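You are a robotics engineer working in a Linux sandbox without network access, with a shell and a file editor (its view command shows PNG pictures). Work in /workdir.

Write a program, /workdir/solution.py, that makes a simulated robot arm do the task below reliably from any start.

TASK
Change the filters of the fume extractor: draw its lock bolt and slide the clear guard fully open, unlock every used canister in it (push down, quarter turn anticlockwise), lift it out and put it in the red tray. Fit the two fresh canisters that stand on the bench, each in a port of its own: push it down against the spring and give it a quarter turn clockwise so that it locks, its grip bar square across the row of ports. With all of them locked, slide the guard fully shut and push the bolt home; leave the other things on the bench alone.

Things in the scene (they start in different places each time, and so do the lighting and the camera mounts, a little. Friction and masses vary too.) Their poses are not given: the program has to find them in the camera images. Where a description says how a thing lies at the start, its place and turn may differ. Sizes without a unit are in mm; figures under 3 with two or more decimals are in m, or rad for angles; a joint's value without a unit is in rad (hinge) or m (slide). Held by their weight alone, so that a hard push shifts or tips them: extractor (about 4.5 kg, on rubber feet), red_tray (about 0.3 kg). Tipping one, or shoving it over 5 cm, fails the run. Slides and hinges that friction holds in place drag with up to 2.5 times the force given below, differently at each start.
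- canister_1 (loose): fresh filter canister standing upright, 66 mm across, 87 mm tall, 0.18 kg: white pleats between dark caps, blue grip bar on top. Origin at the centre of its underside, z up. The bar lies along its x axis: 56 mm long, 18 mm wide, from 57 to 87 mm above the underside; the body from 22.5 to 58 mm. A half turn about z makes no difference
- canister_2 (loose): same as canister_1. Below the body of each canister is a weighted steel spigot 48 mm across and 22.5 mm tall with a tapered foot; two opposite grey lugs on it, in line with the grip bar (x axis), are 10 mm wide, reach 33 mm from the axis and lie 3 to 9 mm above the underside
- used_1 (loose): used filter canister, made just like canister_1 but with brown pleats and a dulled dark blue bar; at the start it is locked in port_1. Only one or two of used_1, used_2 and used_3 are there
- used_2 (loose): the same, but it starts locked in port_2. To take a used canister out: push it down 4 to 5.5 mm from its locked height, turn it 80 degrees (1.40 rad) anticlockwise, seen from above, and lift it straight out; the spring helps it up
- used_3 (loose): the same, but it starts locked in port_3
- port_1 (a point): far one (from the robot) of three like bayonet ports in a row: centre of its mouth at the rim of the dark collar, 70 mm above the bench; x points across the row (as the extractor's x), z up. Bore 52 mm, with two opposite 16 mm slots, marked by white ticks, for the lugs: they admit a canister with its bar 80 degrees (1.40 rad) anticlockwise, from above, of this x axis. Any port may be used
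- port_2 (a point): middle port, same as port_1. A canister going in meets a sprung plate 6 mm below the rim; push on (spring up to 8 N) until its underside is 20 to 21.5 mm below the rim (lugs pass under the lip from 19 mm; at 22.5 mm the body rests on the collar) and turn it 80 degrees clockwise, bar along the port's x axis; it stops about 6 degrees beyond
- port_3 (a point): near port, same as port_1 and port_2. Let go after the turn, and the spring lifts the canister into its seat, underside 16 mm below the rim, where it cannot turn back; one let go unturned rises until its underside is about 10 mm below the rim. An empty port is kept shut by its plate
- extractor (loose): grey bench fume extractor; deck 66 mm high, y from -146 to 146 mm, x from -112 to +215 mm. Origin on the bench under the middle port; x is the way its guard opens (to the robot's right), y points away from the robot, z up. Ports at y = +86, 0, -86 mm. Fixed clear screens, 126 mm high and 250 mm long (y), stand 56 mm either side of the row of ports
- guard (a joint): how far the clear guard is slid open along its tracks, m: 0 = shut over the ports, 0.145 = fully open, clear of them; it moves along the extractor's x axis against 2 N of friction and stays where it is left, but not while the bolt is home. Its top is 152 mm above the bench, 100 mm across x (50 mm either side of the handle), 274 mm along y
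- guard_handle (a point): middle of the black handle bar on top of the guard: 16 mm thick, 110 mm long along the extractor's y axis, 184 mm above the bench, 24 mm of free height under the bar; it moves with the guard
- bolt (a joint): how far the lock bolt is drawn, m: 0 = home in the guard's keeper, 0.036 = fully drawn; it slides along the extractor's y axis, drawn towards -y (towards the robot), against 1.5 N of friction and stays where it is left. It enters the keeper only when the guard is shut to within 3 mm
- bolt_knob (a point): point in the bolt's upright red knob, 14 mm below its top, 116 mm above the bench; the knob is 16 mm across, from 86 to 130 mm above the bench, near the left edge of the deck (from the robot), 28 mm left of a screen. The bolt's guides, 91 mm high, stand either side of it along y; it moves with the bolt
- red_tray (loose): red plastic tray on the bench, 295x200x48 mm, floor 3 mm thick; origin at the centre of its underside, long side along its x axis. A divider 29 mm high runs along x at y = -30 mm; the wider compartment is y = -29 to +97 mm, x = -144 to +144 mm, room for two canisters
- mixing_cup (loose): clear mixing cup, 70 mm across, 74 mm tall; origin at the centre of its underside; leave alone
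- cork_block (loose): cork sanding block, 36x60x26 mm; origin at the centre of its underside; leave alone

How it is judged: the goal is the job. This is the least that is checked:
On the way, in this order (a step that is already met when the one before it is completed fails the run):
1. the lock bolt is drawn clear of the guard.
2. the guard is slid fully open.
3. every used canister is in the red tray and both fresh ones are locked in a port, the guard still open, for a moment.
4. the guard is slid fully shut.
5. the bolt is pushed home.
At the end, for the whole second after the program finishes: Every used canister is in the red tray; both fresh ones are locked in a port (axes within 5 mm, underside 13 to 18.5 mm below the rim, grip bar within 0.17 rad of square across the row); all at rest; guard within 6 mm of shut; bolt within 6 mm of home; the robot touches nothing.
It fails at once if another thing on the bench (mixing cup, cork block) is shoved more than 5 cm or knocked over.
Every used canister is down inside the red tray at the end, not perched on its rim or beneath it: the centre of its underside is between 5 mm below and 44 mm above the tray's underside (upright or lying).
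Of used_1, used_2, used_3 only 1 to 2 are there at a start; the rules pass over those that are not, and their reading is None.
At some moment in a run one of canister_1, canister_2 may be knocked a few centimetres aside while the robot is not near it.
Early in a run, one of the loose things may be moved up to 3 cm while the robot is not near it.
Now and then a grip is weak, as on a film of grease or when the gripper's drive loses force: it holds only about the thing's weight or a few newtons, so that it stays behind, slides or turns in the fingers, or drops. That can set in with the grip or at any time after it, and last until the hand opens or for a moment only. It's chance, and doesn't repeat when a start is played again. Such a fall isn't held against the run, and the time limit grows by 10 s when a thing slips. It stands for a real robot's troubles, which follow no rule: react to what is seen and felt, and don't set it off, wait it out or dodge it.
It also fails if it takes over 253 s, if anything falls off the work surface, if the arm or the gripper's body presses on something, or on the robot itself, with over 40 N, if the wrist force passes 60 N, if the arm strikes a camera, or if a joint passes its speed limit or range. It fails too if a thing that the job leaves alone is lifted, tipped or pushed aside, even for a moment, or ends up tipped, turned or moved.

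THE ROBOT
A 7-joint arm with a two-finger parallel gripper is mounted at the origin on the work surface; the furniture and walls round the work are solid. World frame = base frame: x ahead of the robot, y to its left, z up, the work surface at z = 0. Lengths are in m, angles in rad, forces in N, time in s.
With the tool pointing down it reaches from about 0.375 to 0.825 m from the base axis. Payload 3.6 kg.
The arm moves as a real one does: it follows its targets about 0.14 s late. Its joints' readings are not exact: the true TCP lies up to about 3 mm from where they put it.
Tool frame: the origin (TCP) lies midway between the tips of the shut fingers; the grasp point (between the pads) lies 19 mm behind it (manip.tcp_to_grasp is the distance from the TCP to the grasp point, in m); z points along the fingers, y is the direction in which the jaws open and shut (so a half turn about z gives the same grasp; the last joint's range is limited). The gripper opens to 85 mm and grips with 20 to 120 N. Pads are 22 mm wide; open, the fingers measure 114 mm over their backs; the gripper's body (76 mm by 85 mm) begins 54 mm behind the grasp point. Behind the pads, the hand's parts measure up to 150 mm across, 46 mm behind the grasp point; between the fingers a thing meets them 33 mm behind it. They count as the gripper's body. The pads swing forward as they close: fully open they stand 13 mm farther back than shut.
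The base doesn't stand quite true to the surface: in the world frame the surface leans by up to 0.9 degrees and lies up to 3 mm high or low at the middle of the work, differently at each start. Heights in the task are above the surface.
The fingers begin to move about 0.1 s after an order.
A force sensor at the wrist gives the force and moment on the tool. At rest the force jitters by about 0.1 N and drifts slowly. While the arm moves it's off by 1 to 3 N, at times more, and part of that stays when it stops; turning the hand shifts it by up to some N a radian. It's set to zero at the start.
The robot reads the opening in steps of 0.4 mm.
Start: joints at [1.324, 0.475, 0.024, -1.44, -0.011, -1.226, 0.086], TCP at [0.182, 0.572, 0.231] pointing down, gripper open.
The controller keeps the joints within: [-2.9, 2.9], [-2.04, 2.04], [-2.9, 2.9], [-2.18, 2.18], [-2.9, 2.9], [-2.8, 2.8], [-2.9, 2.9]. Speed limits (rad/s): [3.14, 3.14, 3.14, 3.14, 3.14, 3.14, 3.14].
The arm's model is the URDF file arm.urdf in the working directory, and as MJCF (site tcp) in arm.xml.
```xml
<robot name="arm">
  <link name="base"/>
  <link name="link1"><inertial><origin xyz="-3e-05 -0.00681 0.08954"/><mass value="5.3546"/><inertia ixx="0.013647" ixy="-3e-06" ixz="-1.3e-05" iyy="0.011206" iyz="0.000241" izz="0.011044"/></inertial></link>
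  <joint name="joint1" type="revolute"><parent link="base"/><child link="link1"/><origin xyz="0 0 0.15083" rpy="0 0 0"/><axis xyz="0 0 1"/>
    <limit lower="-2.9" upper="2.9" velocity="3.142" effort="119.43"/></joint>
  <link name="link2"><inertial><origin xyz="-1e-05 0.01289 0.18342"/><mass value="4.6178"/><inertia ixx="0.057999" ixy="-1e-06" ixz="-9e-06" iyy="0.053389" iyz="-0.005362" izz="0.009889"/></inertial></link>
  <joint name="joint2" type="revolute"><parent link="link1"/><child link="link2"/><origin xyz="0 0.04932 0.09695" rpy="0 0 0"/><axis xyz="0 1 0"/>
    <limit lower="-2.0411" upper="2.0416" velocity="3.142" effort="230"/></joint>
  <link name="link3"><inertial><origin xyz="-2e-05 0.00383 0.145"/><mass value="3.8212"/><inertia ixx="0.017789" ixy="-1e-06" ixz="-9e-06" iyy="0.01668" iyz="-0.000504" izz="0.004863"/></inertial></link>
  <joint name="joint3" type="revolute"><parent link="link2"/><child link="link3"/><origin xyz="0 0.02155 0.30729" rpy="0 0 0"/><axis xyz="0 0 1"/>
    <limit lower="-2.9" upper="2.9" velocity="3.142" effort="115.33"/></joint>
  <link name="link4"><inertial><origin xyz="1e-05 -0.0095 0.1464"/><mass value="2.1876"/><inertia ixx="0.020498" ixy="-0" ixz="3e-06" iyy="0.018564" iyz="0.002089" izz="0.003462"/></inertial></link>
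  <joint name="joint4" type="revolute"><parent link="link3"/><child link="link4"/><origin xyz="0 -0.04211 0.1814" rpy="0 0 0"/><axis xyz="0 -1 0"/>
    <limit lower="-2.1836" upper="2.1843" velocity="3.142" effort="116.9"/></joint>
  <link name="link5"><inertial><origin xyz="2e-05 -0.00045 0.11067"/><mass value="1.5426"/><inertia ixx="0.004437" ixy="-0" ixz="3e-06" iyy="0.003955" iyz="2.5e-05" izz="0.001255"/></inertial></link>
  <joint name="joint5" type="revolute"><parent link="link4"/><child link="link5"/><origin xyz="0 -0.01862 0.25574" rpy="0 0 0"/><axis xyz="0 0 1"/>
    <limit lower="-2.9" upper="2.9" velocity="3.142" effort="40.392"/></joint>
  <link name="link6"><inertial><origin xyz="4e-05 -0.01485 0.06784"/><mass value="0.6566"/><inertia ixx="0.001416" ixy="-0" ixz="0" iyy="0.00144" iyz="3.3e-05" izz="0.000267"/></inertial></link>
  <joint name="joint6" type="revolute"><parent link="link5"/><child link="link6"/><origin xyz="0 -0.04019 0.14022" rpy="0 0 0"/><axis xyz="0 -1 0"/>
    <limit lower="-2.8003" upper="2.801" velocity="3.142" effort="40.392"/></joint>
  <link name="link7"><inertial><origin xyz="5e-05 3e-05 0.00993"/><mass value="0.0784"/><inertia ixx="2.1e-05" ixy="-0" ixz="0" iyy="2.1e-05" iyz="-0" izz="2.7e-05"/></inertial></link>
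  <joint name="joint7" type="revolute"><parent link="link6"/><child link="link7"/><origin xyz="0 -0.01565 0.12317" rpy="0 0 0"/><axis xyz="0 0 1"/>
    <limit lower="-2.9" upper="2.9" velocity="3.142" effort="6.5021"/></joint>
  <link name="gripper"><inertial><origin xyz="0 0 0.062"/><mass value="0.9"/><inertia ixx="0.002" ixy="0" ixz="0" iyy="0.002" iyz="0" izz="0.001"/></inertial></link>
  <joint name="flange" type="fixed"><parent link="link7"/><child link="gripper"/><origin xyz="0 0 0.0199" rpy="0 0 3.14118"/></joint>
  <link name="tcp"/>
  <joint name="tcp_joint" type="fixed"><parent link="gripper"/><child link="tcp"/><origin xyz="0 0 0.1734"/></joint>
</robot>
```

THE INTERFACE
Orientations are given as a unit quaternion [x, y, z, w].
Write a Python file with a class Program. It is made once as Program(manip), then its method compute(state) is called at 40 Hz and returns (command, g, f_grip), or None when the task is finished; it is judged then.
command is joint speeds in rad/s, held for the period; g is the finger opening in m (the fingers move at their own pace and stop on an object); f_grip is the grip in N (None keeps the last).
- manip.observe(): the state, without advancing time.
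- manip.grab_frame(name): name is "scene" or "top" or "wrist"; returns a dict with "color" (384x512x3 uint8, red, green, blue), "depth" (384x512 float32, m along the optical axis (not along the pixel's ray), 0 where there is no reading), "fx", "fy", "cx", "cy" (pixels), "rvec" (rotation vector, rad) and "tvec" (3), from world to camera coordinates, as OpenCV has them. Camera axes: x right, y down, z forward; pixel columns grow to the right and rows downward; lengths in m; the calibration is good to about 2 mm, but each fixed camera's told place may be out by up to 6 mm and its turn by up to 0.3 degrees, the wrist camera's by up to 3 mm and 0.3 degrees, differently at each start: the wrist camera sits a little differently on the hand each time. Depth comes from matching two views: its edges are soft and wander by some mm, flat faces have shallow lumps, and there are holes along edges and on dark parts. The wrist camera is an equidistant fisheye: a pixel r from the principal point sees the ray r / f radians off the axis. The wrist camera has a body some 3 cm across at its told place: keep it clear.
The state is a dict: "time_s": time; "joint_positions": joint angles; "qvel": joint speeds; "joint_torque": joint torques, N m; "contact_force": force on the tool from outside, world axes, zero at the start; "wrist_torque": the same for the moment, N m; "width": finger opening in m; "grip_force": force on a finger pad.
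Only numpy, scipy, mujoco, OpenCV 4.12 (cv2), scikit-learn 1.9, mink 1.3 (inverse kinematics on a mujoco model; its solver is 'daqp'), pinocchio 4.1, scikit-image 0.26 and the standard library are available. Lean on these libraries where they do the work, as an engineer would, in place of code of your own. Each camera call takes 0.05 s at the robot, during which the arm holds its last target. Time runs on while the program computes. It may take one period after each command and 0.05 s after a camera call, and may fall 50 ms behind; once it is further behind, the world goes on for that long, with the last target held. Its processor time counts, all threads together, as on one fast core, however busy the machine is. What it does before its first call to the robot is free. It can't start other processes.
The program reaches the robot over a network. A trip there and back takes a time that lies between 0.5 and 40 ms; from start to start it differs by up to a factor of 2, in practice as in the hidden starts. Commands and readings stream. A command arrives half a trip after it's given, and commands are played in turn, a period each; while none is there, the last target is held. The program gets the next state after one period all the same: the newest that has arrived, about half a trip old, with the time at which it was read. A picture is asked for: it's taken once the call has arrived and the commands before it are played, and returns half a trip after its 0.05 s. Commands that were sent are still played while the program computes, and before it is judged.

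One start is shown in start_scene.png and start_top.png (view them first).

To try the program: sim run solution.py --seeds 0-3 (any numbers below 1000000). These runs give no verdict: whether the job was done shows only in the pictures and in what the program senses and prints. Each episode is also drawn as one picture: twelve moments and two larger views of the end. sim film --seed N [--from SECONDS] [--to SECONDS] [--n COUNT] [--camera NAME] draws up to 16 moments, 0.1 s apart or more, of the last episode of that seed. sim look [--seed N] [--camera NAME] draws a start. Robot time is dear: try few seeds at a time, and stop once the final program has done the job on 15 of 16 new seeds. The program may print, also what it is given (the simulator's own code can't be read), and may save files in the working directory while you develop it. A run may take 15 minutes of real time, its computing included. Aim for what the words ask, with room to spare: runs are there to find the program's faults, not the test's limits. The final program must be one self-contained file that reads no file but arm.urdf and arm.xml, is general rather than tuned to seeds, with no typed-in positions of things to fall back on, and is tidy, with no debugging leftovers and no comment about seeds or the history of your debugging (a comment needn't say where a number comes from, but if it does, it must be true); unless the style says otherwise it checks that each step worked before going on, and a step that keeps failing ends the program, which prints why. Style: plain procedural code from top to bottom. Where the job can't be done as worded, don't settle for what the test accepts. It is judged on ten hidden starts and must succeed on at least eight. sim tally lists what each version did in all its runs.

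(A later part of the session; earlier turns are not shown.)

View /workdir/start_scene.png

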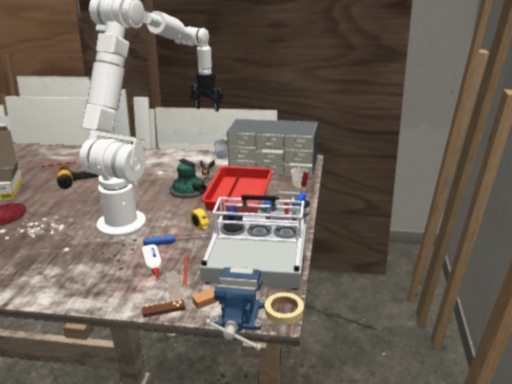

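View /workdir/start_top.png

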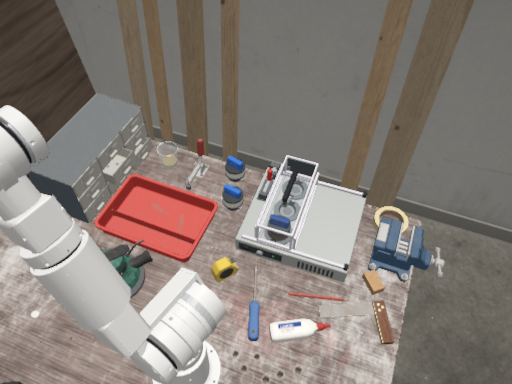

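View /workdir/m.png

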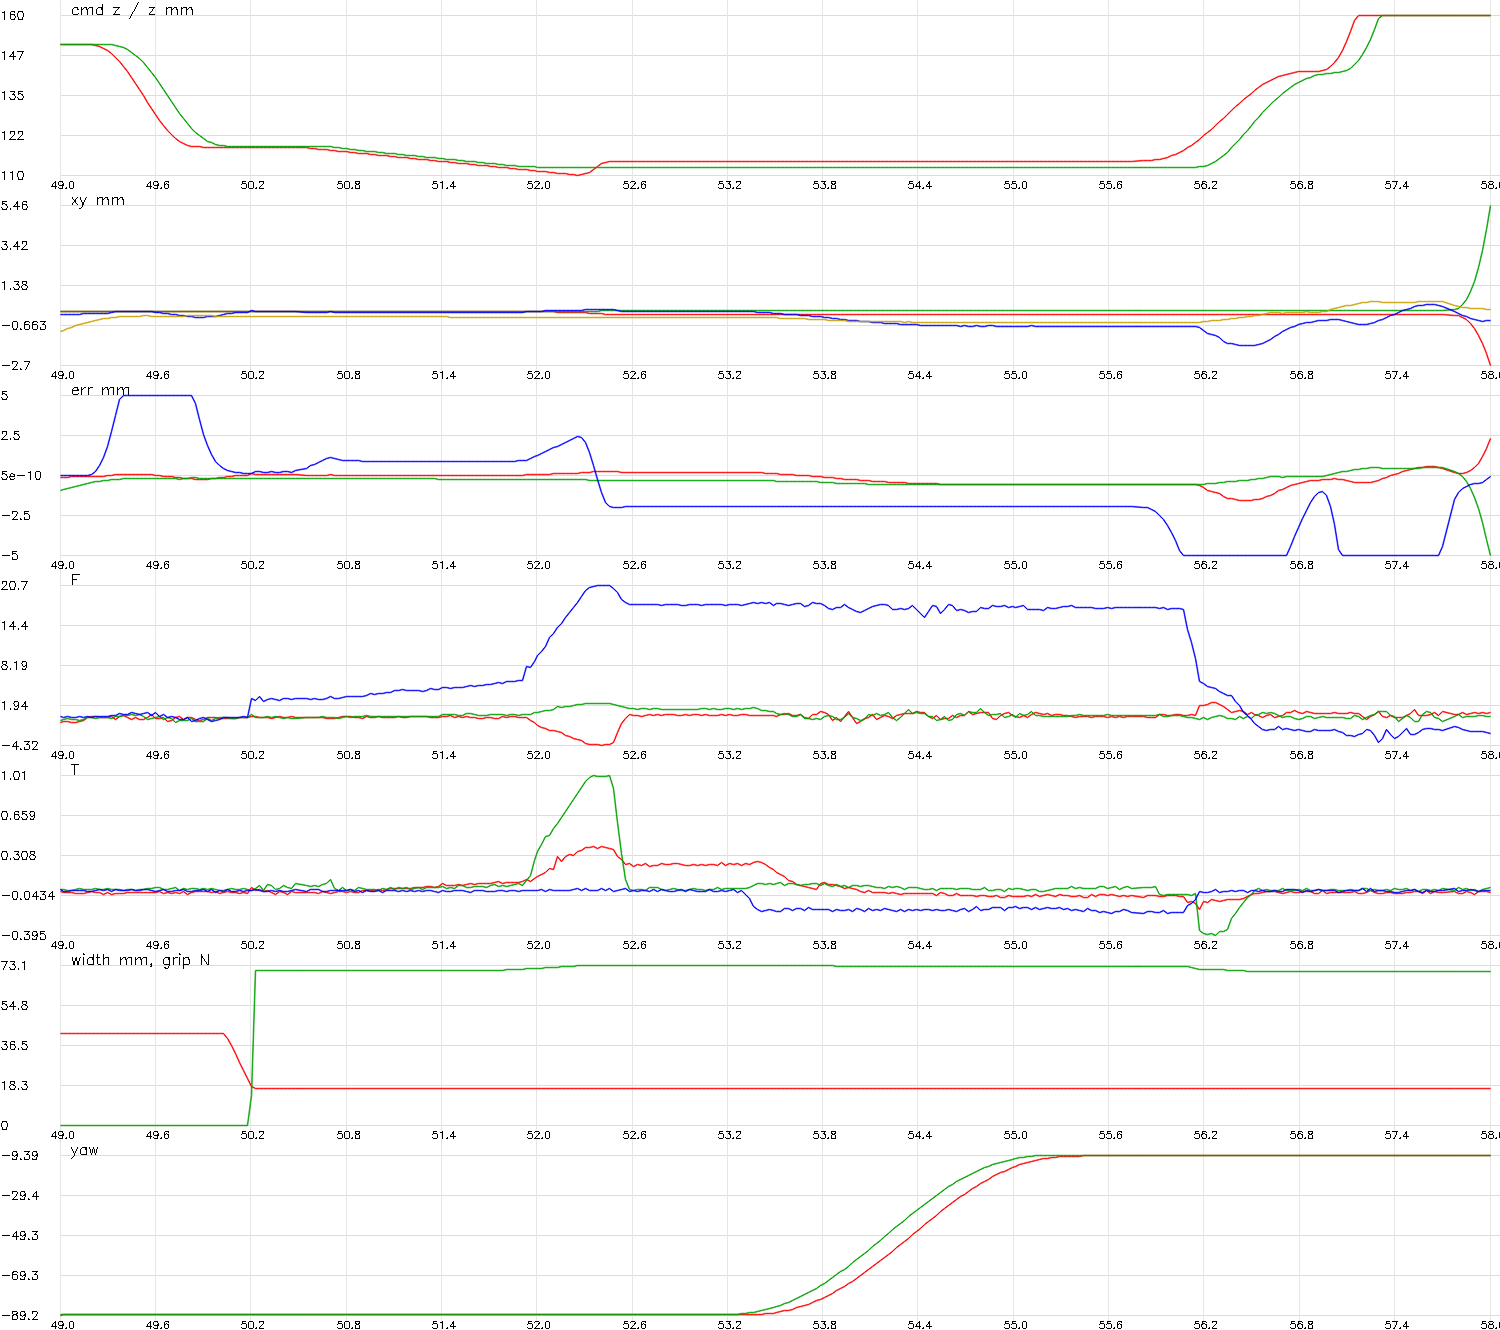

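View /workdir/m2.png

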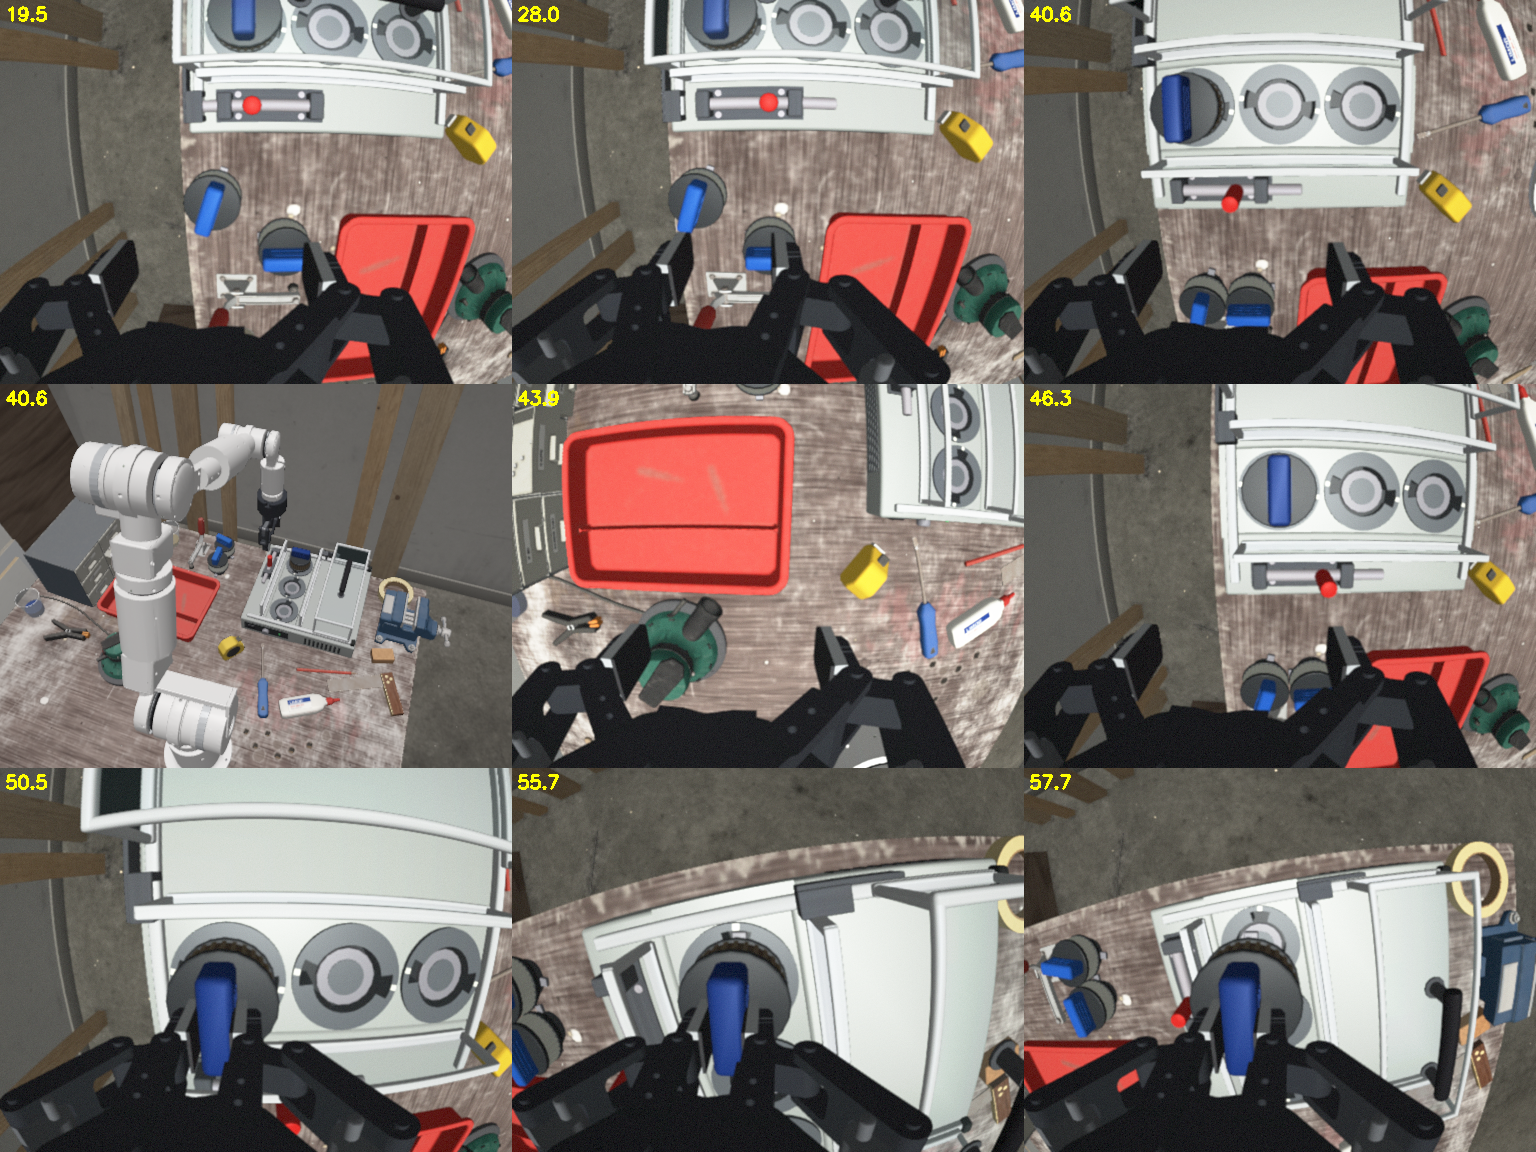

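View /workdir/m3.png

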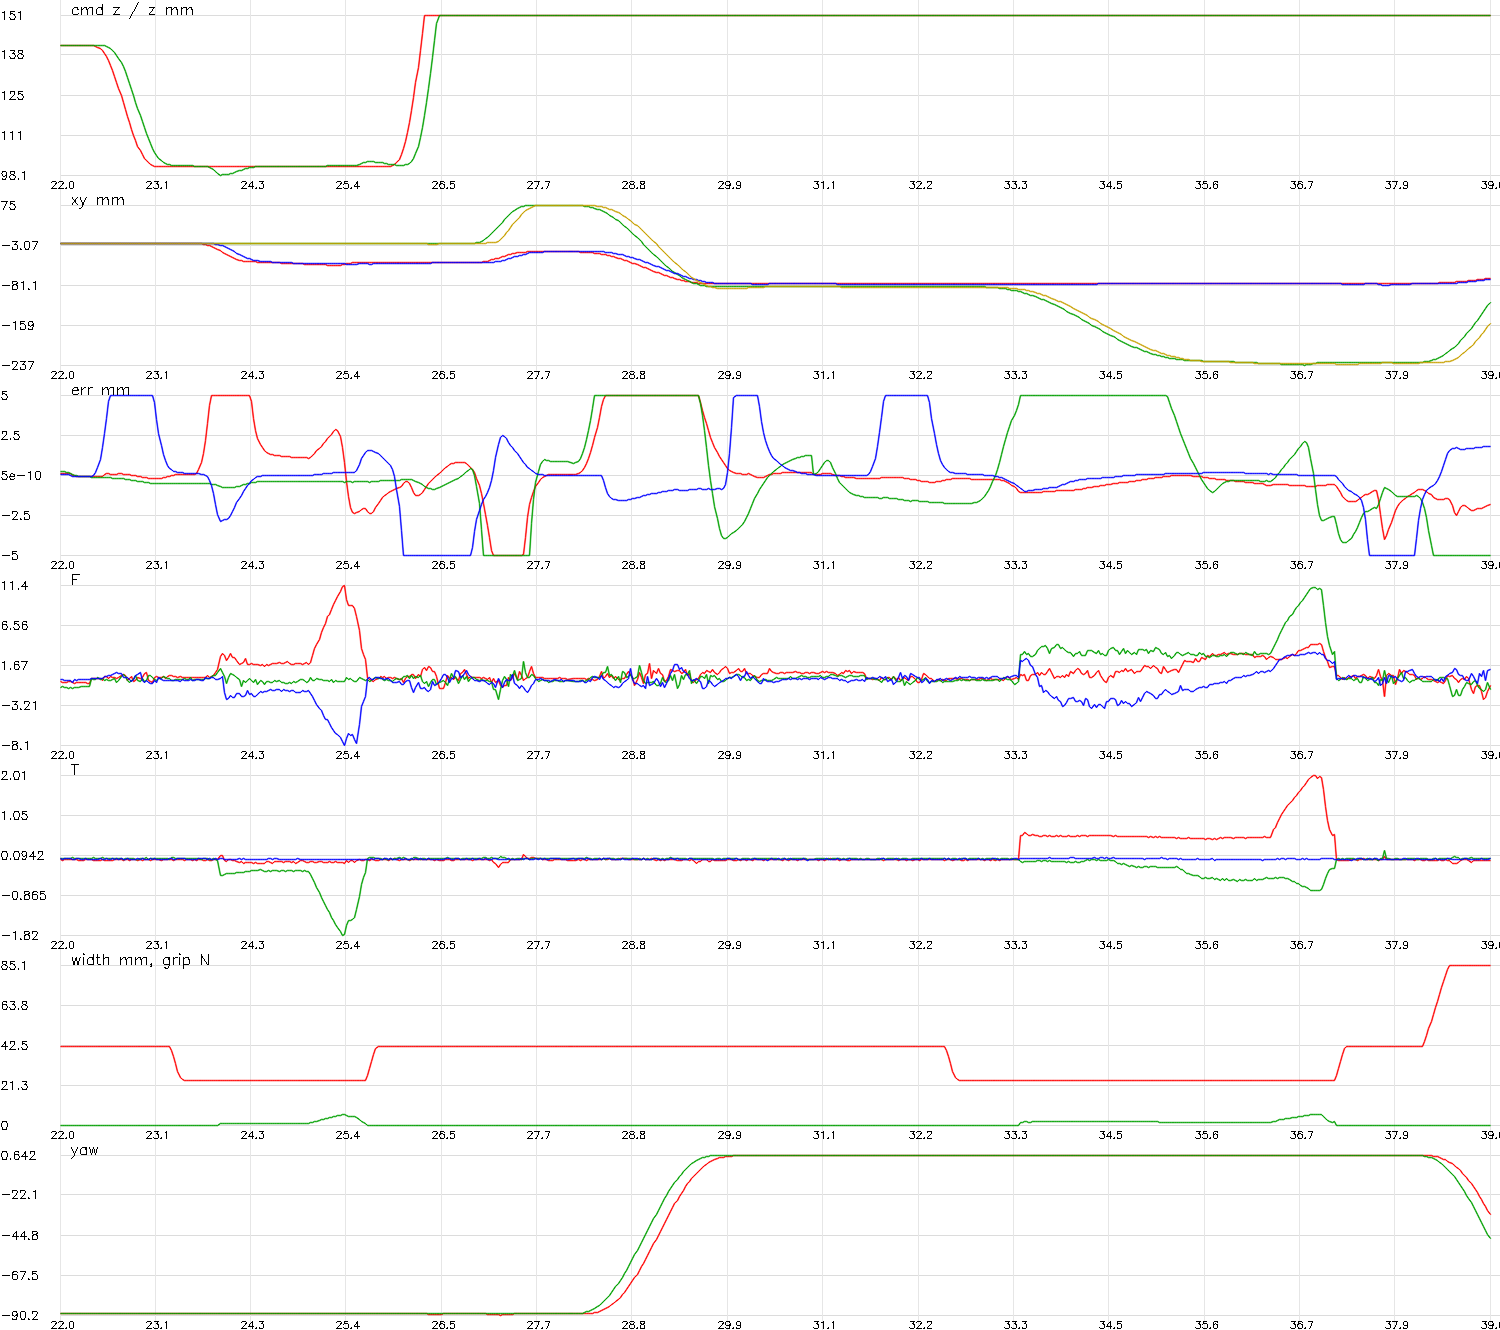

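```bash
cd /workdir; python - <<'E'
exec(open('dev/off.py').read())
m=load('dev/a_base.py','dev/b_see.py');V,L=last()
ims=[]
for v in V[-3:]:
    w=view(m,v);p,R=v['pose']
    Q=(w.points-p)@R
    near=(abs(Q[...,0])<.06)&(abs(Q[...,1])<.05)&(abs(Q[...,2])<.05)
    b=(m.blueness(w.colour)>.42)&near
    im=np.zeros((500,500,3),np.uint8)
    for q,c in zip(Q[near&(abs(Q[...,1])<.005)],w.colour[near&(abs(Q[...,1])<.005)]): cv2.circle(im,(int(250+q[0]*5000),int(250+q[2]*5000)),1,[min(255,1.5*float(x)+30) for x in c[::-1]],-1)
    cv2.line(im,(250,0),(250,500),(0,255,0));cv2.line(im,(0,250),(500,250),(0,255,0))
    ims.append(np.vstack([im,cv2.resize(cm(np.nan_to_num(Q[150:330,120:300,2]),-.04,.03,w.frame['depth'][150:330,120:300]>0),(500,500))]))
    t=Q[b&(abs(Q[...,1])<.005)&(abs(Q[...,0])<.02)];print(len(t),np.polyfit(t[:,0],t[:,2],1),np.percentile(Q[b][:,0],[90,97]),b.sum(),np.argwhere(b).mean(0))
cv2.imwrite('m.png',np.hstack(ims))
E
```

View /workdir/m.png

```text
1470 [ 0.0213 -0.0219] [0.0277 0.0285] 3615 [245.7389 214.9059]
1449 [ 0.0119 -0.0219] [0.0277 0.0285] 3577 [245.7828 214.7369]
1455 [ 0.014  -0.0218] [0.0277 0.0285] 3576 [245.4069 214.7145]
```

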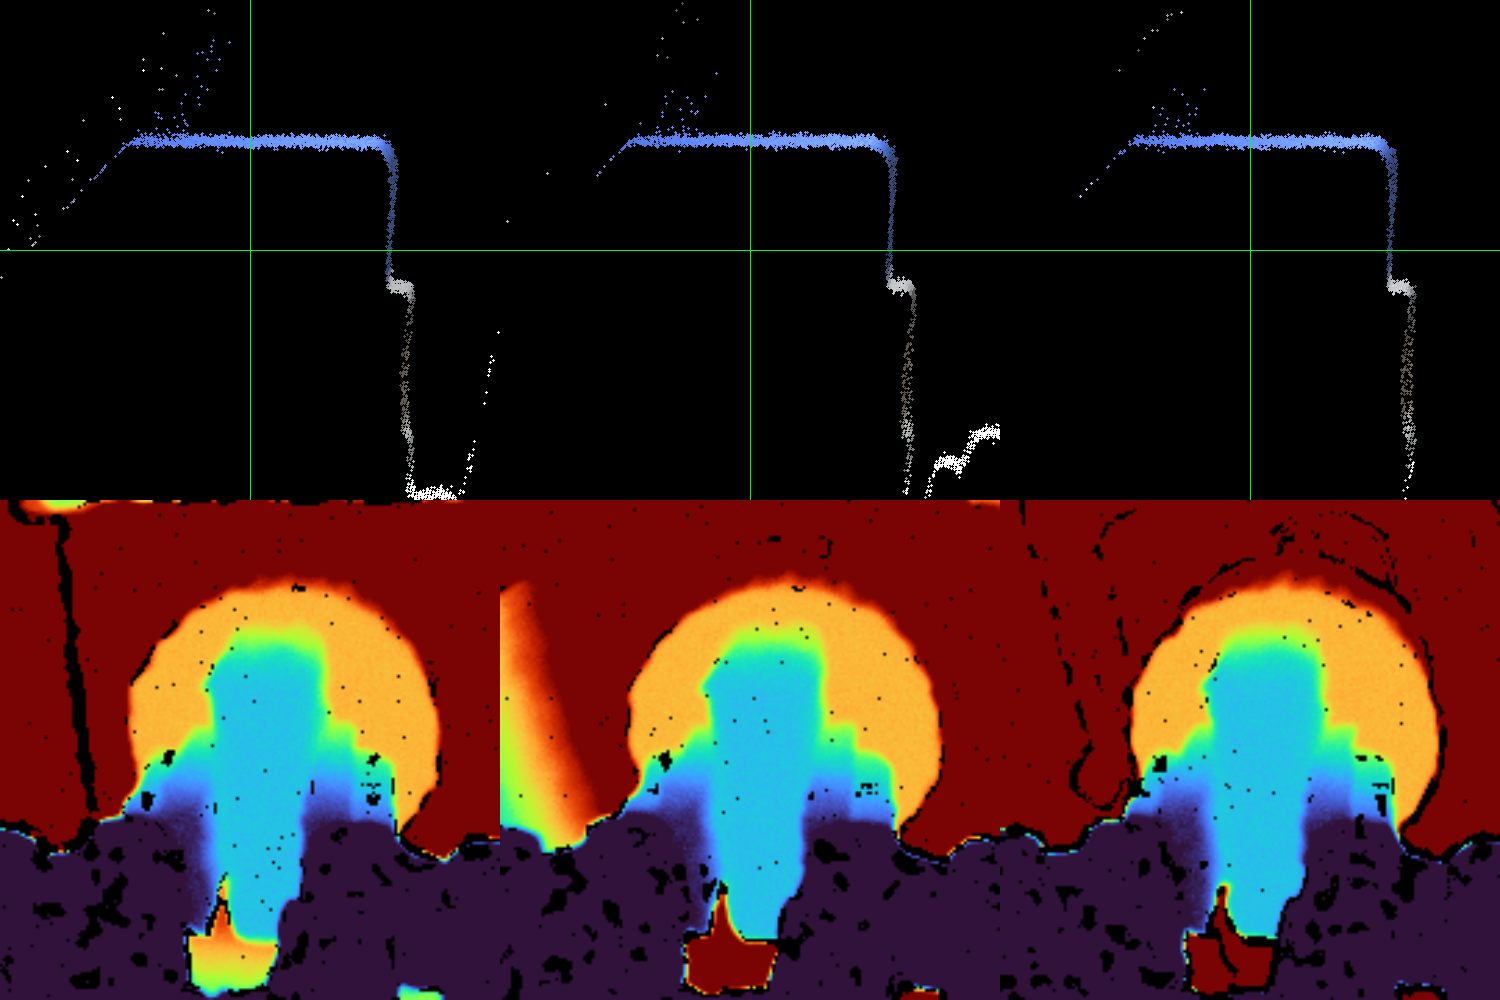

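```bash
cd /workdir; python - <<'E'
s=open('dev/a_base.py').read()
s=s[:s.index('# ---------------------------------------------------------------- survey')].rstrip()+'\n'
s=s.replace('JAWS_AJAR, JAWS_WIDE, PLAY = 0.042, 0.085, 0.004\nGRIP_DEPTH = 0.022','JAWS_AJAR, JAWS_WIDE, PLAY = 0.034, 0.085, 0.004\nGRIP_DEPTH, GRIP_FORCE = 0.022, 70')
s=s.replace('QUARTER_TURN =','LOCKED_DEPTH, TURNING_DEPTH = 0.016, 0.02075\nQUARTER_TURN =')
s=s.replace(', size=size)',')')
open('dev/a_base.py','w').write(s)
s=open('dev/b_see.py').read()
s=s[:s.index('def blue_patches')]+'''def blue_patches(view):
    """Every blue patch that may be a canister's grip bar: its points, middle and hue."""
    blue = (blueness(view.colour) > 0.38) & (view.height > 0.004) & (view.height < 0.21)
    found = []
    for patch in patches(ndimage.binary_closing(blue), 60):
        points, (red, green, blue_part) = view.points[patch & blue], view.colour[patch & blue].T
        found.append(SimpleNamespace(points=points, middle=np.median(points, axis=0),
                                     hue=np.median((green - red) / (blue_part - red))))
    return found


def patch_near(view, point, radius=0.04):
    found = [patch for patch in blue_patches(view) if gap(patch.middle, point) < radius]
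    return min(found, key=lambda patch: gap(patch.middle, point), default=None)


def describe_bar(view, patch):
    """A grip bar seen from above: centre of its top, its yaw and whether it stands upright."""
    top = patch.points[patch.points[:, 2] > np.percentile(patch.points[:, 2], 85) - 0.004]
    height = np.percentile(top[:, 2], 65)
    colour, places = plan_view(view, at_height(top.mean(axis=0), height), 0.04)
    excess = colour[..., 2] - colour[..., 0]
    bar = patches(excess >= 0.5 * np.percentile(excess, 95), 1)[0]
    spread, axes = np.linalg.eigh(np.cov(places[bar][:, :2].T))
    width, length = np.sqrt(12 * spread)
    slope = np.hypot(*fit_plane(top)[:2])
    report(f"   bar {places[bar].mean(axis=0)} {width:.4f} {length:.4f} slope {slope:.3f} hue {patch.hue:.3f}")
    return SimpleNamespace(top=places[bar].mean(axis=0), yaw=np.arctan2(axes[1, 1], axes[0, 1]),
                           hue=patch.hue,
                           upright=slope < 0.15 and 0.014 < width < 0.023 and 0.048 < length < 0.06)


def measure_bar(near, yaw):
    """The grip bar near a point, seen from straight above (or None), and the picture."""
    for _ in range(TRIES):
        view = yield from look_down_on(near, yaw)
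        patch = patch_near(view, near)
        if patch is None:
            return None, view
        near = patch.middle
        if gap(near, view.eye) < 0.01:
            break
    return describe_bar(view, patch), view


def bar_in_hand():
    """How the bar sits in the jaws: its top's centre in the tool frame and its pitch, or None."""
    view = look()
    position, rotation = tool_pose()
    x, y, z = ((view.points[blueness(view.colour) > 0.38] - position) @ rotation).T
    between = (abs(x) < 0.05) & (abs(y) < 0.005) & (abs(z) < 0.045)
    middle = between & (x > -0.01) & (x < 0.015)
    if middle.sum() < 200 or not 0.013 < robot.state["width"] < 0.021:
        return None
    slope, _, level = fit_plane(np.c_[x, np.zeros_like(y), z][middle])
    pitch = -np.arctan(slope)
    lean = Rotation.from_rotvec([0, pitch, 0]).as_matrix()
    along, _, below = (np.c_[x, y, z - level][between] @ lean).T
    end = along[(below > 0.005) & (along > 0.01)]
    if len(end) < 20:
        return None
    top = level * UP + (np.median(end) - 0.028) * lean[:, 0]
    report(f"   in hand {top} {pitch:.3f} w {robot.state['width']:.4f} g {robot.state['grip_force']:.0f} F {force()}")
    return SimpleNamespace(top=top, pitch=pitch, lean=lean) if level < -0.004 else None


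def sits_true(held):
    """Whether the bar still sits in the jaws as it was gripped."""
    return (held is not None and abs(held.pitch) < 0.04
            and np.linalg.norm(held.top + GRIP_DEPTH * UP) < 0.002)


def find_tray(view):
    """Centre, size and yaw of the tray, with its y axis towards the wider compartment."""
    red = (redness(view.colour) > 0.3) & (view.height < 0.06)
    for patch in patches(ndimage.binary_closing(red, iterations=2), 1500):
        points, rays = view.points[patch & red], view.rays[patch & red]
        centre, size, yaw = bounding_box(view.eye + rays * (TRAY_RIM - view.eye[2]) / rays[:, 2:])
        across = (points - centre) @ heading(yaw + np.pi / 2)
        inside = abs((points - centre) @ heading(yaw)) < 0.12
        left, right = (points[inside & (abs(across - y) < 0.012), 2] for y in (0.03, -0.03))
        if min(len(left), len(right)) > 0:
            return SimpleNamespace(centre=centre, size=size,
                                   yaw=yaw + np.pi * (left.mean() > right.mean()))
    raise Failure("the tray is not to be seen")
'''
open('dev/b_see.py','w').write(s)
E
sed -i 's/^LOCKED_DEPTH.*/&\nTRAY_RIM, TRAY_FLOOR, TRAY_SIZE, TRAY_WIDE_Y = 0.048, 0.003, (0.200, 0.295), 0.034/' dev/a_base.py
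cat > dev/c_job.py <<'E'


# ---------------------------------------------------------------- survey

def place_on(thing, x, y, z=0.0):
    """A point given in the frame of the extractor or the tray."""
    return thing.centre + x * heading(thing.yaw) + y * heading(thing.yaw + np.pi / 2) + z * UP


def seen_from(thing, point):
    """A point's x and y in the frame of the extractor or the tray."""
    offset = point - thing.centre
    return offset @ heading(thing.yaw), offset @ heading(thing.yaw + np.pi / 2)


def survey():
    """Find extractor and tray, the lean of the bench and the wrist camera's sideways error."""
    yield from come_to_rest()
    robot.joints.update(robot.state["joint_positions"])
    robot.position, robot.rotation = tool_pose()
    robot.eye_on_tool = robot.rotation.T @ (look().eye - robot.position)
    view = look("top")
    guard, tray = find_guard(view, tolerance=0.018), find_tray(view)
    yield from rise(robot.position[2] + 0.08)
    yield from turn_hand_towards(at_height(guard.centre, robot.position[2]), guard.yaw + np.pi)

    # Errors that turn with the hand change sign between two views half a turn apart.
    for _ in range(TRIES):
        planes, knobs, yaws = [], [], (guard.yaw + np.pi, guard.yaw)
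        for yaw in yaws:
            guard = find_guard((yield from look_down_on(guard.centre, yaw, SURVEY_HEIGHT)), 0.010)
            planes.append(fit_plane(guard.points))
            knobs.append((yield from measure_knob(guard, yaw)))
        if gap(*knobs) < 0.012:
            break
    else:
        raise Failure("two views of the bolt's knob keep disagreeing")
    robot.eye_error = pointing_down(yaws[1]).T @ (knobs[0] - knobs[1]) / 2

    a, b, c = np.mean(planes, axis=0)
    robot.tilt = Rotation.align_vectors([[-a, -b, 1.0]], [UP])[0].as_matrix()
    robot.origin = (c - GUARD_TOP) * UP
    robot.position = robot.tilt.T @ (robot.position - robot.origin)
    robot.rotation = robot.tilt.T @ robot.rotation
    report(f"   eye error {robot.eye_error} plane {np.array([a, b, c])}")
    return SimpleNamespace(centre=guard.centre, yaw=guard.yaw), tray


def measure_slides(extractor, guard_near):
    """Look at guard and bolt.  Updates the extractor's pose; returns guard and knob."""
    view = yield from look_down_on(place_on(extractor, guard_near, 0), extractor.yaw, SURVEY_HEIGHT)
    guard = find_guard(view)
    extractor.yaw = guard.yaw
    extractor.centre = place_on(guard, seen_from(guard, extractor.centre)[0], 0)
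    knob = yield from measure_knob(extractor, extractor.yaw)
    extractor.centre = place_on(guard, seen_from(guard, knob)[0] - KNOB_X, 0)
    return guard, knob


# ---------------------------------------------------------------- bolt and guard

def slide(grip_point, yaw, direction, distance):
    """Push a knob or handle along direction against its stop.

    The jaws close round it with some play: clamped on a guided part, the stiff arm would load it
    across its track.
    """
    robot.opening = JAWS_AJAR
    yield from travel(grip_point, yaw)
    yield from move(grip_point + 0.04 * UP)
    yield from settle()
    if (yield from move(grip_point, speed=0.08, stop=lambda: np.linalg.norm(force()) > 12)):
        yield from set_jaws(0.016 + 2 * PLAY, 40)
        yield from move(grip_point + direction * max(distance + PLAY - 0.003, 0), speed=0.1,
                        stop=lambda: np.linalg.norm(force()) > 14)
        yield from feel(direction, 0.015, 10, 0.008, STIFF)
        yield from move(robot.position - direction * (PLAY + 0.001))
        yield from set_jaws(JAWS_AJAR)
    yield from rise()


def set_bolt(extractor, knob, goal, name):
    """Slide the bolt until its knob stands at y = goal on the extractor."""
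    for attempt in range(TRIES + 1):
        error = goal - seen_from(extractor, knob)[1]
        if abs(error) < 0.003:
            report(f"bolt {name}, to within {abs(error) * 1000:.1f} mm")
            return
        if attempt < TRIES:
            direction = np.sign(error) * heading(extractor.yaw + np.pi / 2)
            yield from slide(at_height(knob, KNOB_TOP - 0.027), extractor.yaw, direction, abs(error))
            knob = yield from measure_knob(extractor, extractor.yaw, place_on(extractor, KNOB_X, goal))
    raise Failure(f"the bolt cannot be {name}")


def set_guard(extractor, guard, goal, name):
    """Slide the guard until it stands at x = goal on the extractor.  Returns the bolt's knob."""
    for _ in range(TRIES):
        error = goal - seen_from(extractor, guard.centre)[0]
        yield from slide(at_height(guard.centre, HANDLE_HEIGHT - 0.016), extractor.yaw + np.pi / 2,
                         np.sign(goal - GUARD_TRAVEL / 2) * heading(extractor.yaw), abs(error))
        guard, knob = yield from measure_slides(extractor, goal)
        error = goal - seen_from(extractor, guard.centre)[0]
        if abs(error) < 0.0025:
            report(f"guard {name}, to within {abs(error) * 1000:.1f} mm")
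            return knob
    raise Failure(f"the guard cannot be slid {name}")


# ---------------------------------------------------------------- handling canisters

def grip_lost():
    return robot.state["width"] < 0.012


def let_go():
    yield from set_jaws(JAWS_AJAR)
    yield from move(robot.position + 0.03 * UP)
    yield from rise()


def take_hold(bar, yaw):
    """Grip an upright canister by its bar.  If that fails, let go and return False."""
    grip_point = bar.top - GRIP_DEPTH * UP
    robot.opening = JAWS_AJAR
    yield from travel(grip_point, yaw)
    yield from move(grip_point + 0.032 * UP)
    yield from settle()
    if (yield from move(grip_point, speed=0.07, stop=lambda: np.linalg.norm(force()) > 10)):
        yield from set_jaws(0.0, GRIP_FORCE, soft=LEVEL)
        if bar_in_hand() is not None:
            return True
    report("no hold on the canister")
    yield from let_go()
    return False


def press_and_turn(port, yaw):
    """Push the held canister down against the port's spring and turn it.  True if all went well."""
    depth = port[2] - TURNING_DEPTH + CANISTER_TOP - GRIP_DEPTH
    if not (yield from move(at_height(robot.position, depth), speed=0.015, soft=LEVEL,
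                            stop=lambda: force()[2] > 18)):
        return False
    yield from relax(0.3, LEVEL)
    report(f"   depth err {tool_pose()[0][2] - depth:.4f}")
    if not sits_true(bar_in_hand()):
        return False
    twist = robot.state["wrist_torque"][2]
    turned = yield from move(
        robot.position, pointing_down(yaw), turn_rate=1.2, soft=LEVEL,
        stop=lambda: abs(robot.state["wrist_torque"][2] - twist) > 0.8 or force()[2] > 25)
    yield from relax(0.35, LEVEL)
    return turned and sits_true(bar_in_hand())


def lift():
    """Raise the held canister a little.  If it does not come along, put it back and let go."""
    start = robot.position
    if (yield from move(start + 0.012 * UP, speed=0.04, soft=LEVEL, stop=lambda: force()[2] < -14)):
        yield from pause(0.25)
        if sits_true(bar_in_hand()) and (yield from move(
                robot.position + 0.014 * UP, speed=0.05, soft=LEVEL, stop=lambda: force()[2] < -14)):
            return True
    report("the canister did not come up with the hand")
    yield from feel(-UP, max(robot.position[2] - start[2], 0), 6, 0.02, STIFF)
    yield from let_go()
    return False


def carry(underside, yaw):
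    """Take the held canister to where its underside is at a point.  Returns how it is held."""
    hover = underside + (CANISTER_TOP - GRIP_DEPTH) * UP
    if not ((yield from move(at_height(robot.position, TRAVEL_HEIGHT), stop=grip_lost))
            and (yield from turn_hand_towards(at_height(hover, TRAVEL_HEIGHT), yaw, stop=grip_lost))):
        return None
    yield from pause(0.15)
    held = bar_in_hand()
    for _ in range(2):
        if held is None:
            return None
        rotation = pointing_down(yaw) @ held.lean.T if abs(held.pitch) > 0.025 else pointing_down(yaw)
        if not (yield from move(underside + CANISTER_TOP * UP - rotation @ held.top, rotation,
                                stop=lambda: grip_lost() or np.linalg.norm(force()) > 15)):
            return None
        yield from settle()
        planned, held = held, bar_in_hand()
        if held is not None and np.linalg.norm(held.top - planned.top) < 0.001:
            break
    return held


def inspect_port(extractor, y, yaw):
    """Centre of a port's mouth, and the bar of the canister in it or None."""
    port = place_on(extractor, 0, y, RIM)
    bar, view = yield from measure_bar(port, yaw)
    if bar is None:
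        found = find_collar(view, port)
        report(f"   port off {found - port} plate {np.nanmedian(view.height[np.hypot(*(view.points - found)[..., :2].transpose(2, 0, 1)) < .012]):.4f}")
        extractor.centre = extractor.centre + found - port
        port = found
    return port, bar


def bar_angle(extractor, bar):
    """How far a bar is turned anticlockwise from its locked position."""
    return nearest_half_turn(bar.yaw - extractor.yaw, QUARTER_TURN / 2)


def depth_in_port(port, bar):
    """How far a canister's underside is below the rim; zero if it does not stand in the bore."""
    if not bar.upright or gap(bar.top, port) > 0.007:
        return 0.0
    return port[2] + CANISTER_TOP - bar.top[2]


def is_locked(extractor, port, bar):
    return (bar is not None and abs(depth_in_port(port, bar) - LOCKED_DEPTH) < 0.002
            and abs(bar_angle(extractor, bar)) < 0.1)


def inspect_tray(tray, extractor):
    """Update the tray's pose and its free spot; return the blue patches that are in it."""
    for _ in range(TRIES):
        view = yield from look_down_on(tray.centre, extractor.yaw + np.pi / 2, SURVEY_HEIGHT)
        vars(tray).update(vars(find_tray(view)))
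        report(f"   tray {tray.centre} {tray.yaw:.3f} {tray.size}")
        if gap(tray.centre, view.eye) < 0.05:
            break
    things = view.points[(view.height > 0.02) & (view.height < 0.12) & (redness(view.colour) < 0.1)]
    spots = sorted((place_on(tray, x, TRAY_WIDE_Y, TRAY_FLOOR) for x in np.linspace(-0.08, 0.08, 17)),
                   key=lambda spot: gap(spot, extractor.centre))
    tray.spot = max(spots, key=lambda spot: min(np.percentile(gap(things.T, spot), 0.3), 0.05))
    return [patch for patch in blue_patches(view) if in_tray(tray, patch.middle)]


def in_tray(tray, point):
    x, y = seen_from(tray, point)
    return abs(x) < TRAY_SIZE[1] / 2 and abs(y) < TRAY_SIZE[0] / 2 and point[2] < 0.1


def put_in_tray(tray, extractor):
    if (yield from carry(tray.spot + 0.008 * UP, extractor.yaw + np.pi / 2)):
        yield from feel(-UP, 0.016, 4, 0.015, STIFF)
    else:
        report("lost hold of the used canister")
    yield from let_go()


def remove_used(extractor, tray, y, in_tray_before):
    """Unlock the used canister in the port at y and put it in the tray."""
    for _ in range(TRIES + 1):
        port, bar = yield from inspect_port(extractor, y, extractor.yaw)
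        if bar is None:
            break
        if not (yield from take_hold(bar, extractor.yaw + bar_angle(extractor, bar))):
            continue
        if depth_in_port(port, bar) > 0.012 and not (
                yield from press_and_turn(port, extractor.yaw + QUARTER_TURN)):
            report("the used canister did not unlock")
            yield from let_go()
            continue
        if (yield from lift()):
            yield from put_in_tray(tray, extractor)
            if len((yield from inspect_tray(tray, extractor))) > in_tray_before:
                report("used canister in the tray")
                return
    raise Failure("a used canister did not get into the tray")


def find_fresh(extractor, tray):
    spot = (tray.centre + place_on(extractor, KNOB_X, 0.3)) / 2
    view = yield from look_down_on(spot, extractor.yaw + np.pi / 2, SURVEY_HEIGHT)
    found = blue_patches(view)
    report(f"   {[(p.middle, round(float(p.hue), 3)) for p in found]}")
    found = [p for p in found if .07 < p.middle[2] < .1 and not in_tray(tray, p.middle) and seen_from(extractor, p.middle)[0] < 0]
    for patch in found:
        bar, _ = yield from measure_bar(patch.middle, extractor.yaw + np.pi / 2)
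        if bar is not None and bar.upright:
            return bar
    raise Failure("no fresh canister is to be seen")


def fit_fresh(extractor, tray, y):
    """Lock a fresh canister in the port at y."""
    entry = extractor.yaw + QUARTER_TURN
    for _ in range(TRIES + 2):
        port, bar = yield from inspect_port(extractor, y, extractor.yaw + np.pi / 4)
        if is_locked(extractor, port, bar):
            report(f"fresh canister locked: {depth_in_port(port, bar) * 1000:.1f} mm deep, "
                   f"bar {np.degrees(bar_angle(extractor, bar)):.1f} degrees from square")
            return
        if bar is not None and depth_in_port(port, bar) > 0.006:
            if (yield from take_hold(bar, extractor.yaw + bar_angle(extractor, bar))):
                yield from press_and_turn(port, extractor.yaw)
                yield from let_go()
            continue
        bar = bar or (yield from find_fresh(extractor, tray))
        if not ((yield from take_hold(bar, nearest_half_turn(bar.yaw, entry))) and (yield from lift())):
            continue
        held = yield from carry(port + 0.005 * UP, entry)
        if held is None:
            report("lost hold of the fresh canister")
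        elif (yield from feel(-UP, 0.017, 12, 0.015, LEVEL)):
            report("the fresh canister did not enter the port")
        elif sits_true(held):
            yield from press_and_turn(port, extractor.yaw)
        yield from let_go()
    raise Failure("a fresh canister cannot be locked")


# ---------------------------------------------------------------- the job

def job():
    extractor, tray = yield from survey()
    guard, knob = yield from measure_slides(extractor, 0.0)
    bolt_home = seen_from(extractor, knob)[1]
    yield from set_bolt(extractor, knob, bolt_home - BOLT_TRAVEL, "drawn")
    yield from set_guard(extractor, guard, GUARD_TRAVEL, "open")

    view = yield from look_down_on(extractor.centre, extractor.yaw)
    occupied = [y for y in PORT_Y if patch_near(view, place_on(extractor, 0, y))]
    yield from inspect_tray(tray, extractor)
    for count, y in enumerate(occupied):
        yield from remove_used(extractor, tray, y, count)
    for y in PORT_Y[1:]:
        yield from fit_fresh(extractor, tray, y)

    guard, _ = yield from measure_slides(extractor, GUARD_TRAVEL)
    knob = yield from set_guard(extractor, guard, 0.0, "shut")
    yield from set_bolt(extractor, knob, bolt_home, "pushed home")
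    report("done")
E
python - <<'E'
s=open('dev/a_base.py').read()
s=s.replace('TRAVEL_HEIGHT = 0.225','TRAVEL_HEIGHT, SURVEY_HEIGHT = 0.225, 0.255')
s=s.replace('''def measure_knob(near, yaw):
    """Top of the bolt's knob, seen from straight above."""
''','''def measure_knob(extractor, yaw, near=None):
    """Top of the bolt's knob, seen from straight above."""
    if near is None:
        near = place_on(extractor, KNOB_X, robot.knob_y)
''').replace('''            break
    return near
''','''            break
    robot.knob_y = seen_from(extractor, near)[1]
    return near
''').replace('gap(top, near) < 0.06]','abs(seen_from(extractor, top)[0] - KNOB_X) < 0.045]').replace('def find_knob(view, near)','def find_knob(view, extractor)').replace('find_knob(view, near)','find_knob(view, extractor)')
open('dev/a_base.py','w').write(s)
s=open('dev/z_prog.py').read()
s=s.replace('        robot.opening,','        robot.knob_y = 0.0\n        robot.opening,')
open('dev/z_prog.py','w').write(s)
E
cat > dev/mk.sh <<'E'
cd /workdir; cat dev/a_base.py dev/b_see.py dev/c_job.py dev/z_prog.py dev/harness.py "$@" > dev/t.py
E
sh dev/mk.sh; time sim run dev/t.py --seeds 4-5
```

```text
seed 4: ran (138.52 s)
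  peaks (forces smoothed over 0.04 s; joint_speed as a share of its limit): {'wrist_N': 14.02, 'joint_speed': 0.7}
  printed:
    [  15.8 s]    eye error [-0.0006 -0.0013  0.    ] plane [-0.0086  0.0004  0.159 ]
    [  27.9 s] bolt drawn, to within 0.4 mm
    [  41.9 s] guard open, to within 0.4 mm
    [  46.6 s]    tray [0.367  0.2884 0.    ] 4.680 [0.2216 0.3158]
    [  49.4 s]    bar [ 0.5971 -0.0852  0.1406] 0.0166 0.0524 slope 0.009 hue 0.252
    [  53.8 s]    in hand [ 0.0004  0.     -0.0218] -0.005 w 0.0167 g 71 F [-0.0065  0.2871  2.591 ]
    [  54.6 s]    depth err 0.0001
    [  54.6 s]    in hand [ 0.0005  0.     -0.0218] -0.002 w 0.0167 g 71 F [ 0.0961 -0.0243  4.7416]
    [  56.9 s]    in hand [ 0.0004  0.     -0.0218] -0.010 w 0.0167 g 71 F [-1.7695  0.026   4.691 ]
    [  57.7 s]    in hand [ 0.0005  0.     -0.0218] -0.001 w 0.0167 g 70 F [-2.0093  0.2221 -0.028 ]
    [  61.0 s] lost hold of the used canister
    [  63.6 s]    tray [0.3687 0.2897 0.    ] 4.693 [0.2221 0.3157]
    [  63.6 s] used canister in the tray
    [  66.2 s]    port off [0.     0.0003 0.    ] plate 0.0644
    [  68.3 s]    [(array([0.619, 0.127, 0.085]), 0.456), (array([0.5336, 0.1363, 0.0852]), 0.444), (array([0.4305, 0.1983, 0.0884]), 0.18), (array([ 0.2235, -0.0938,  0.022 ]), 0.34)]
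    [  69.5 s]    bar [0.6197 0.1267 0.0857] 0.0177 0.0534 slope 0.001 hue 0.462
    [  74.0 s]    in hand [ 0.0007  0.     -0.0217] -0.001 w 0.0167 g 72 F [ 0.1    -0.1276  5.2262]
    [  74.8 s]    in hand [ 0.0007  0.     -0.0217] -0.001 w 0.0167 g 71 F [-0.0309 -0.1672 -1.6741]
    [  77.7 s]    in hand [ 0.0008  0.     -0.0218] -0.004 w 0.0167 g 71 F [-0.3976  0.004  -1.8163]
    [  79.9 s]    in hand [ 0.0007  0.     -0.0218] -0.002 w 0.0167 g 71 F [-0.0077  0.0632  0.0148]
    [  82.3 s]    depth err 0.0001
    [  82.3 s]    in hand [ 0.0009  0.     -0.0218] -0.004 w 0.0167 g 72 F [-1.1741  0.0981  6.9306]
    [  84.6 s]    in hand [ 0.0008  0.     -0.0218] -0.002 w 0.0167 g 72 F [1.9582 0.0954 6.842 ]
    [  88.1 s]    bar [ 0.5106 -0.0794  0.1405] 0.0176 0.0531 slope 0.012 hue 0.436
    [  88.1 s] fresh canister locked: 16.5 mm deep, bar 0.1 degrees from square
    [  89.3 s]    port off [0.     0.0003 0.    ] plate 0.0642
    [  91.6 s]    [(array([0.5337, 0.1365, 0.0851]), 0.443), (array([ 0.513 , -0.0695,  0.1375]), 0.36), (array([0.4303, 0.1987, 0.0884]), 0.18), (array([ 0.2214, -0.0945,  0.0213]), 0.343)]
    [  92.9 s]    bar [0.5322 0.1363 0.0857] 0.0177 0.0533 slope 0.008 hue 0.453
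    [  97.1 s]    in hand [ 0.0013  0.     -0.0218] -0.010 w 0.0167 g 70 F [-0.177   0.2164  4.143 ]
    [  97.9 s]    in hand [ 0.001   0.     -0.0217] -0.005 w 0.0167 g 69 F [-0.0554  0.1    -2.038 ]
    [ 100.8 s]    in hand [ 0.0012  0.     -0.0218] -0.004 w 0.0167 g 69 F [-0.6584 -0.1632 -1.8451]
    [ 103.2 s]    in hand [ 0.001   0.     -0.0219] 0.000 w 0.0167 g 69 F [-0.0228  0.0485  0.0054]
    [ 105.7 s]    depth err 0.0001
    [ 105.7 s]    in hand [ 0.0011  0.     -0.0219] -0.005 w 0.0167 g 70 F [-1.0105 -0.3749  6.683 ]
    [ 107.9 s]    in hand [ 0.0012  0.     -0.0218] -0.003 w 0.0167 g 70 F [1.7666 0.0677 6.6603]
    [ 111.5 s]    bar [ 0.4247 -0.0742  0.1406] 0.0175 0.0530 slope 0.017 hue 0.424
    [ 111.5 s] fresh canister locked: 16.4 mm deep, bar 0.2 degrees from square
    [ 128.5 s] guard shut, to within 0.2 mm
    [ 137.2 s] bolt pushed home, to within 0.2 mm
    [ 137.2 s] done
    data/r19786_44.pkl
seed 5: ran (139.9 s)
  peaks (forces smoothed over 0.04 s; joint_speed as a share of its limit): {'wrist_N': 20.35, 'joint_speed': 0.7}
  printed:
    [  15.4 s]    eye error [-0.0023 -0.0026  0.    ] plane [-0.0002  0.0156  0.1501]
    [  27.4 s] bolt drawn, to within 0.0 mm
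    [  41.1 s] guard open, to within 0.3 mm
    [  45.4 s]    tray [0.3686 0.2493 0.    ] 4.664 [0.2227 0.3176]
    [  48.6 s]    bar [ 0.5215 -0.0506  0.1408] 0.0168 0.0528 slope 0.016 hue 0.271
    [  52.7 s]    in hand [-0.0006 -0.     -0.0223] -0.004 w 0.0167 g 71 F [-0.0909 -0.1311  2.499 ]
    [  53.5 s]    depth err 0.0001
    [  53.5 s]    in hand [-0.0004 -0.     -0.0223] -0.011 w 0.0167 g 71 F [ 0.1264 -1.1707  4.7357]
    [  55.8 s]    in hand [-0.0006 -0.     -0.0223] -0.005 w 0.0167 g 71 F [0.2522 1.287  4.6465]
    [  56.6 s]    in hand [-0.0006 -0.     -0.0222] -0.001 w 0.0167 g 70 F [ 0.2684  0.9864 -0.0012]
    [  59.4 s]    in hand [-0.0006 -0.     -0.0223] 0.001 w 0.0167 g 70 F [ 0.0472  1.5202 -2.5477]
    [  61.8 s]    in hand [-0.0006 -0.     -0.0223] -0.003 w 0.0167 g 70 F [-0.0491  0.0106  0.0334]
    [  66.0 s]    tray [0.3685 0.2492 0.    ] 4.664 [0.2226 0.3173]
    [  66.0 s] used canister in the tray
    [  68.8 s]    port off [-0.0005 -0.0002  0.    ] plate 0.0641
    [  70.3 s]    [(array([0.5391, 0.1535, 0.0848]), 0.429), (array([0.6152, 0.1563, 0.0848]), 0.444), (array([0.4052, 0.1687, 0.0874]), 0.269)]
    [  71.4 s]    bar [0.5377 0.1533 0.0858] 0.0176 0.0538 slope 0.018 hue 0.461
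    [  76.5 s]    in hand [-0.0002 -0.     -0.0226] -0.003 w 0.0167 g 70 F [ 0.4108 -0.4613  4.1299]
    [  77.3 s]    in hand [-0.0004 -0.     -0.0226] -0.002 w 0.0167 g 69 F [ 0.1489 -0.1579 -1.8561]
    [  80.6 s]    in hand [-0.0003 -0.     -0.0226] 0.000 w 0.0167 g 69 F [ 1.2855 -0.7538 -1.5965]
    [  82.9 s]    in hand [-0.0002 -0.     -0.0226] -0.007 w 0.0167 g 69 F [-0.016  -0.0083  0.0715]
    [  85.2 s]    depth err 0.0001
    [  85.2 s]    in hand [-0.0004 -0.     -0.0226] 0.000 w 0.0167 g 70 F [-0.1532 -1.1207  6.7069]
    [  87.5 s]    in hand [-0.0001 -0.     -0.0227] -0.007 w 0.0167 g 70 F [-0.3494 -1.4732  6.6078]
    [  90.8 s]    bar [ 0.5191 -0.0499  0.1408] 0.0175 0.0534 slope 0.012 hue 0.434
    [  90.8 s] fresh canister locked: 16.2 mm deep, bar 0.1 degrees from square
    [  92.1 s]    port off [-0.0001 -0.0007  0.    ] plate 0.0639
    [  93.8 s]    [(array([ 0.5201, -0.0419,  0.1384]), 0.378), (array([0.6151, 0.1562, 0.0849]), 0.445), (array([0.4064, 0.1687, 0.0875]), 0.272)]
    [  94.8 s]    bar [0.6154 0.1568 0.0858] 0.0177 0.0536 slope 0.013 hue 0.465
    [  99.3 s]    in hand [ 0.0002  0.     -0.0226] -0.007 w 0.0167 g 71 F [ 0.3621 -0.7187  3.794 ]
    [ 100.1 s]    in hand [ 0.0001  0.     -0.0225] -0.004 w 0.0167 g 70 F [ 0.0532  0.026  -2.511 ]
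    [ 103.2 s]    in hand [ 0.0001  0.     -0.0227] -0.000 w 0.0167 g 70 F [-0.0135  0.5287 -2.2781]
    [ 105.2 s]    in hand [ 0.0003  0.     -0.0228] -0.007 w 0.0167 g 70 F [ 0.0335 -0.0588  0.0363]
    [ 107.6 s]    depth err -0.0000
    [ 107.6 s]    in hand [ 0.0003  0.     -0.0228] 0.002 w 0.0167 g 71 F [-1.0686  0.1445  6.6853]
    [ 109.8 s]    in hand [ 0.0002  0.     -0.0228] 0.000 w 0.0167 g 71 F [-0.1619 -1.691   6.7428]
    [ 113.2 s]    bar [ 0.4334 -0.0474  0.1407] 0.0174 0.0534 slope 0.015 hue 0.415
    [ 113.2 s] fresh canister locked: 16.3 mm deep, bar -0.1 degrees from square
    [ 130.0 s] guard shut, to within 0.4 mm
    [ 138.6 s] bolt pushed home, to within 0.1 mm
    [ 138.6 s] done
    data/r19788_6.pkl
seed 4 drawn, picture: /workdir/pics/film_6_4.png
seed 5 drawn, picture: /workdir/pics/film_6_5.png
2 run

real	2m2.800s
user	0m0.026s
sys	0m0.000s
```

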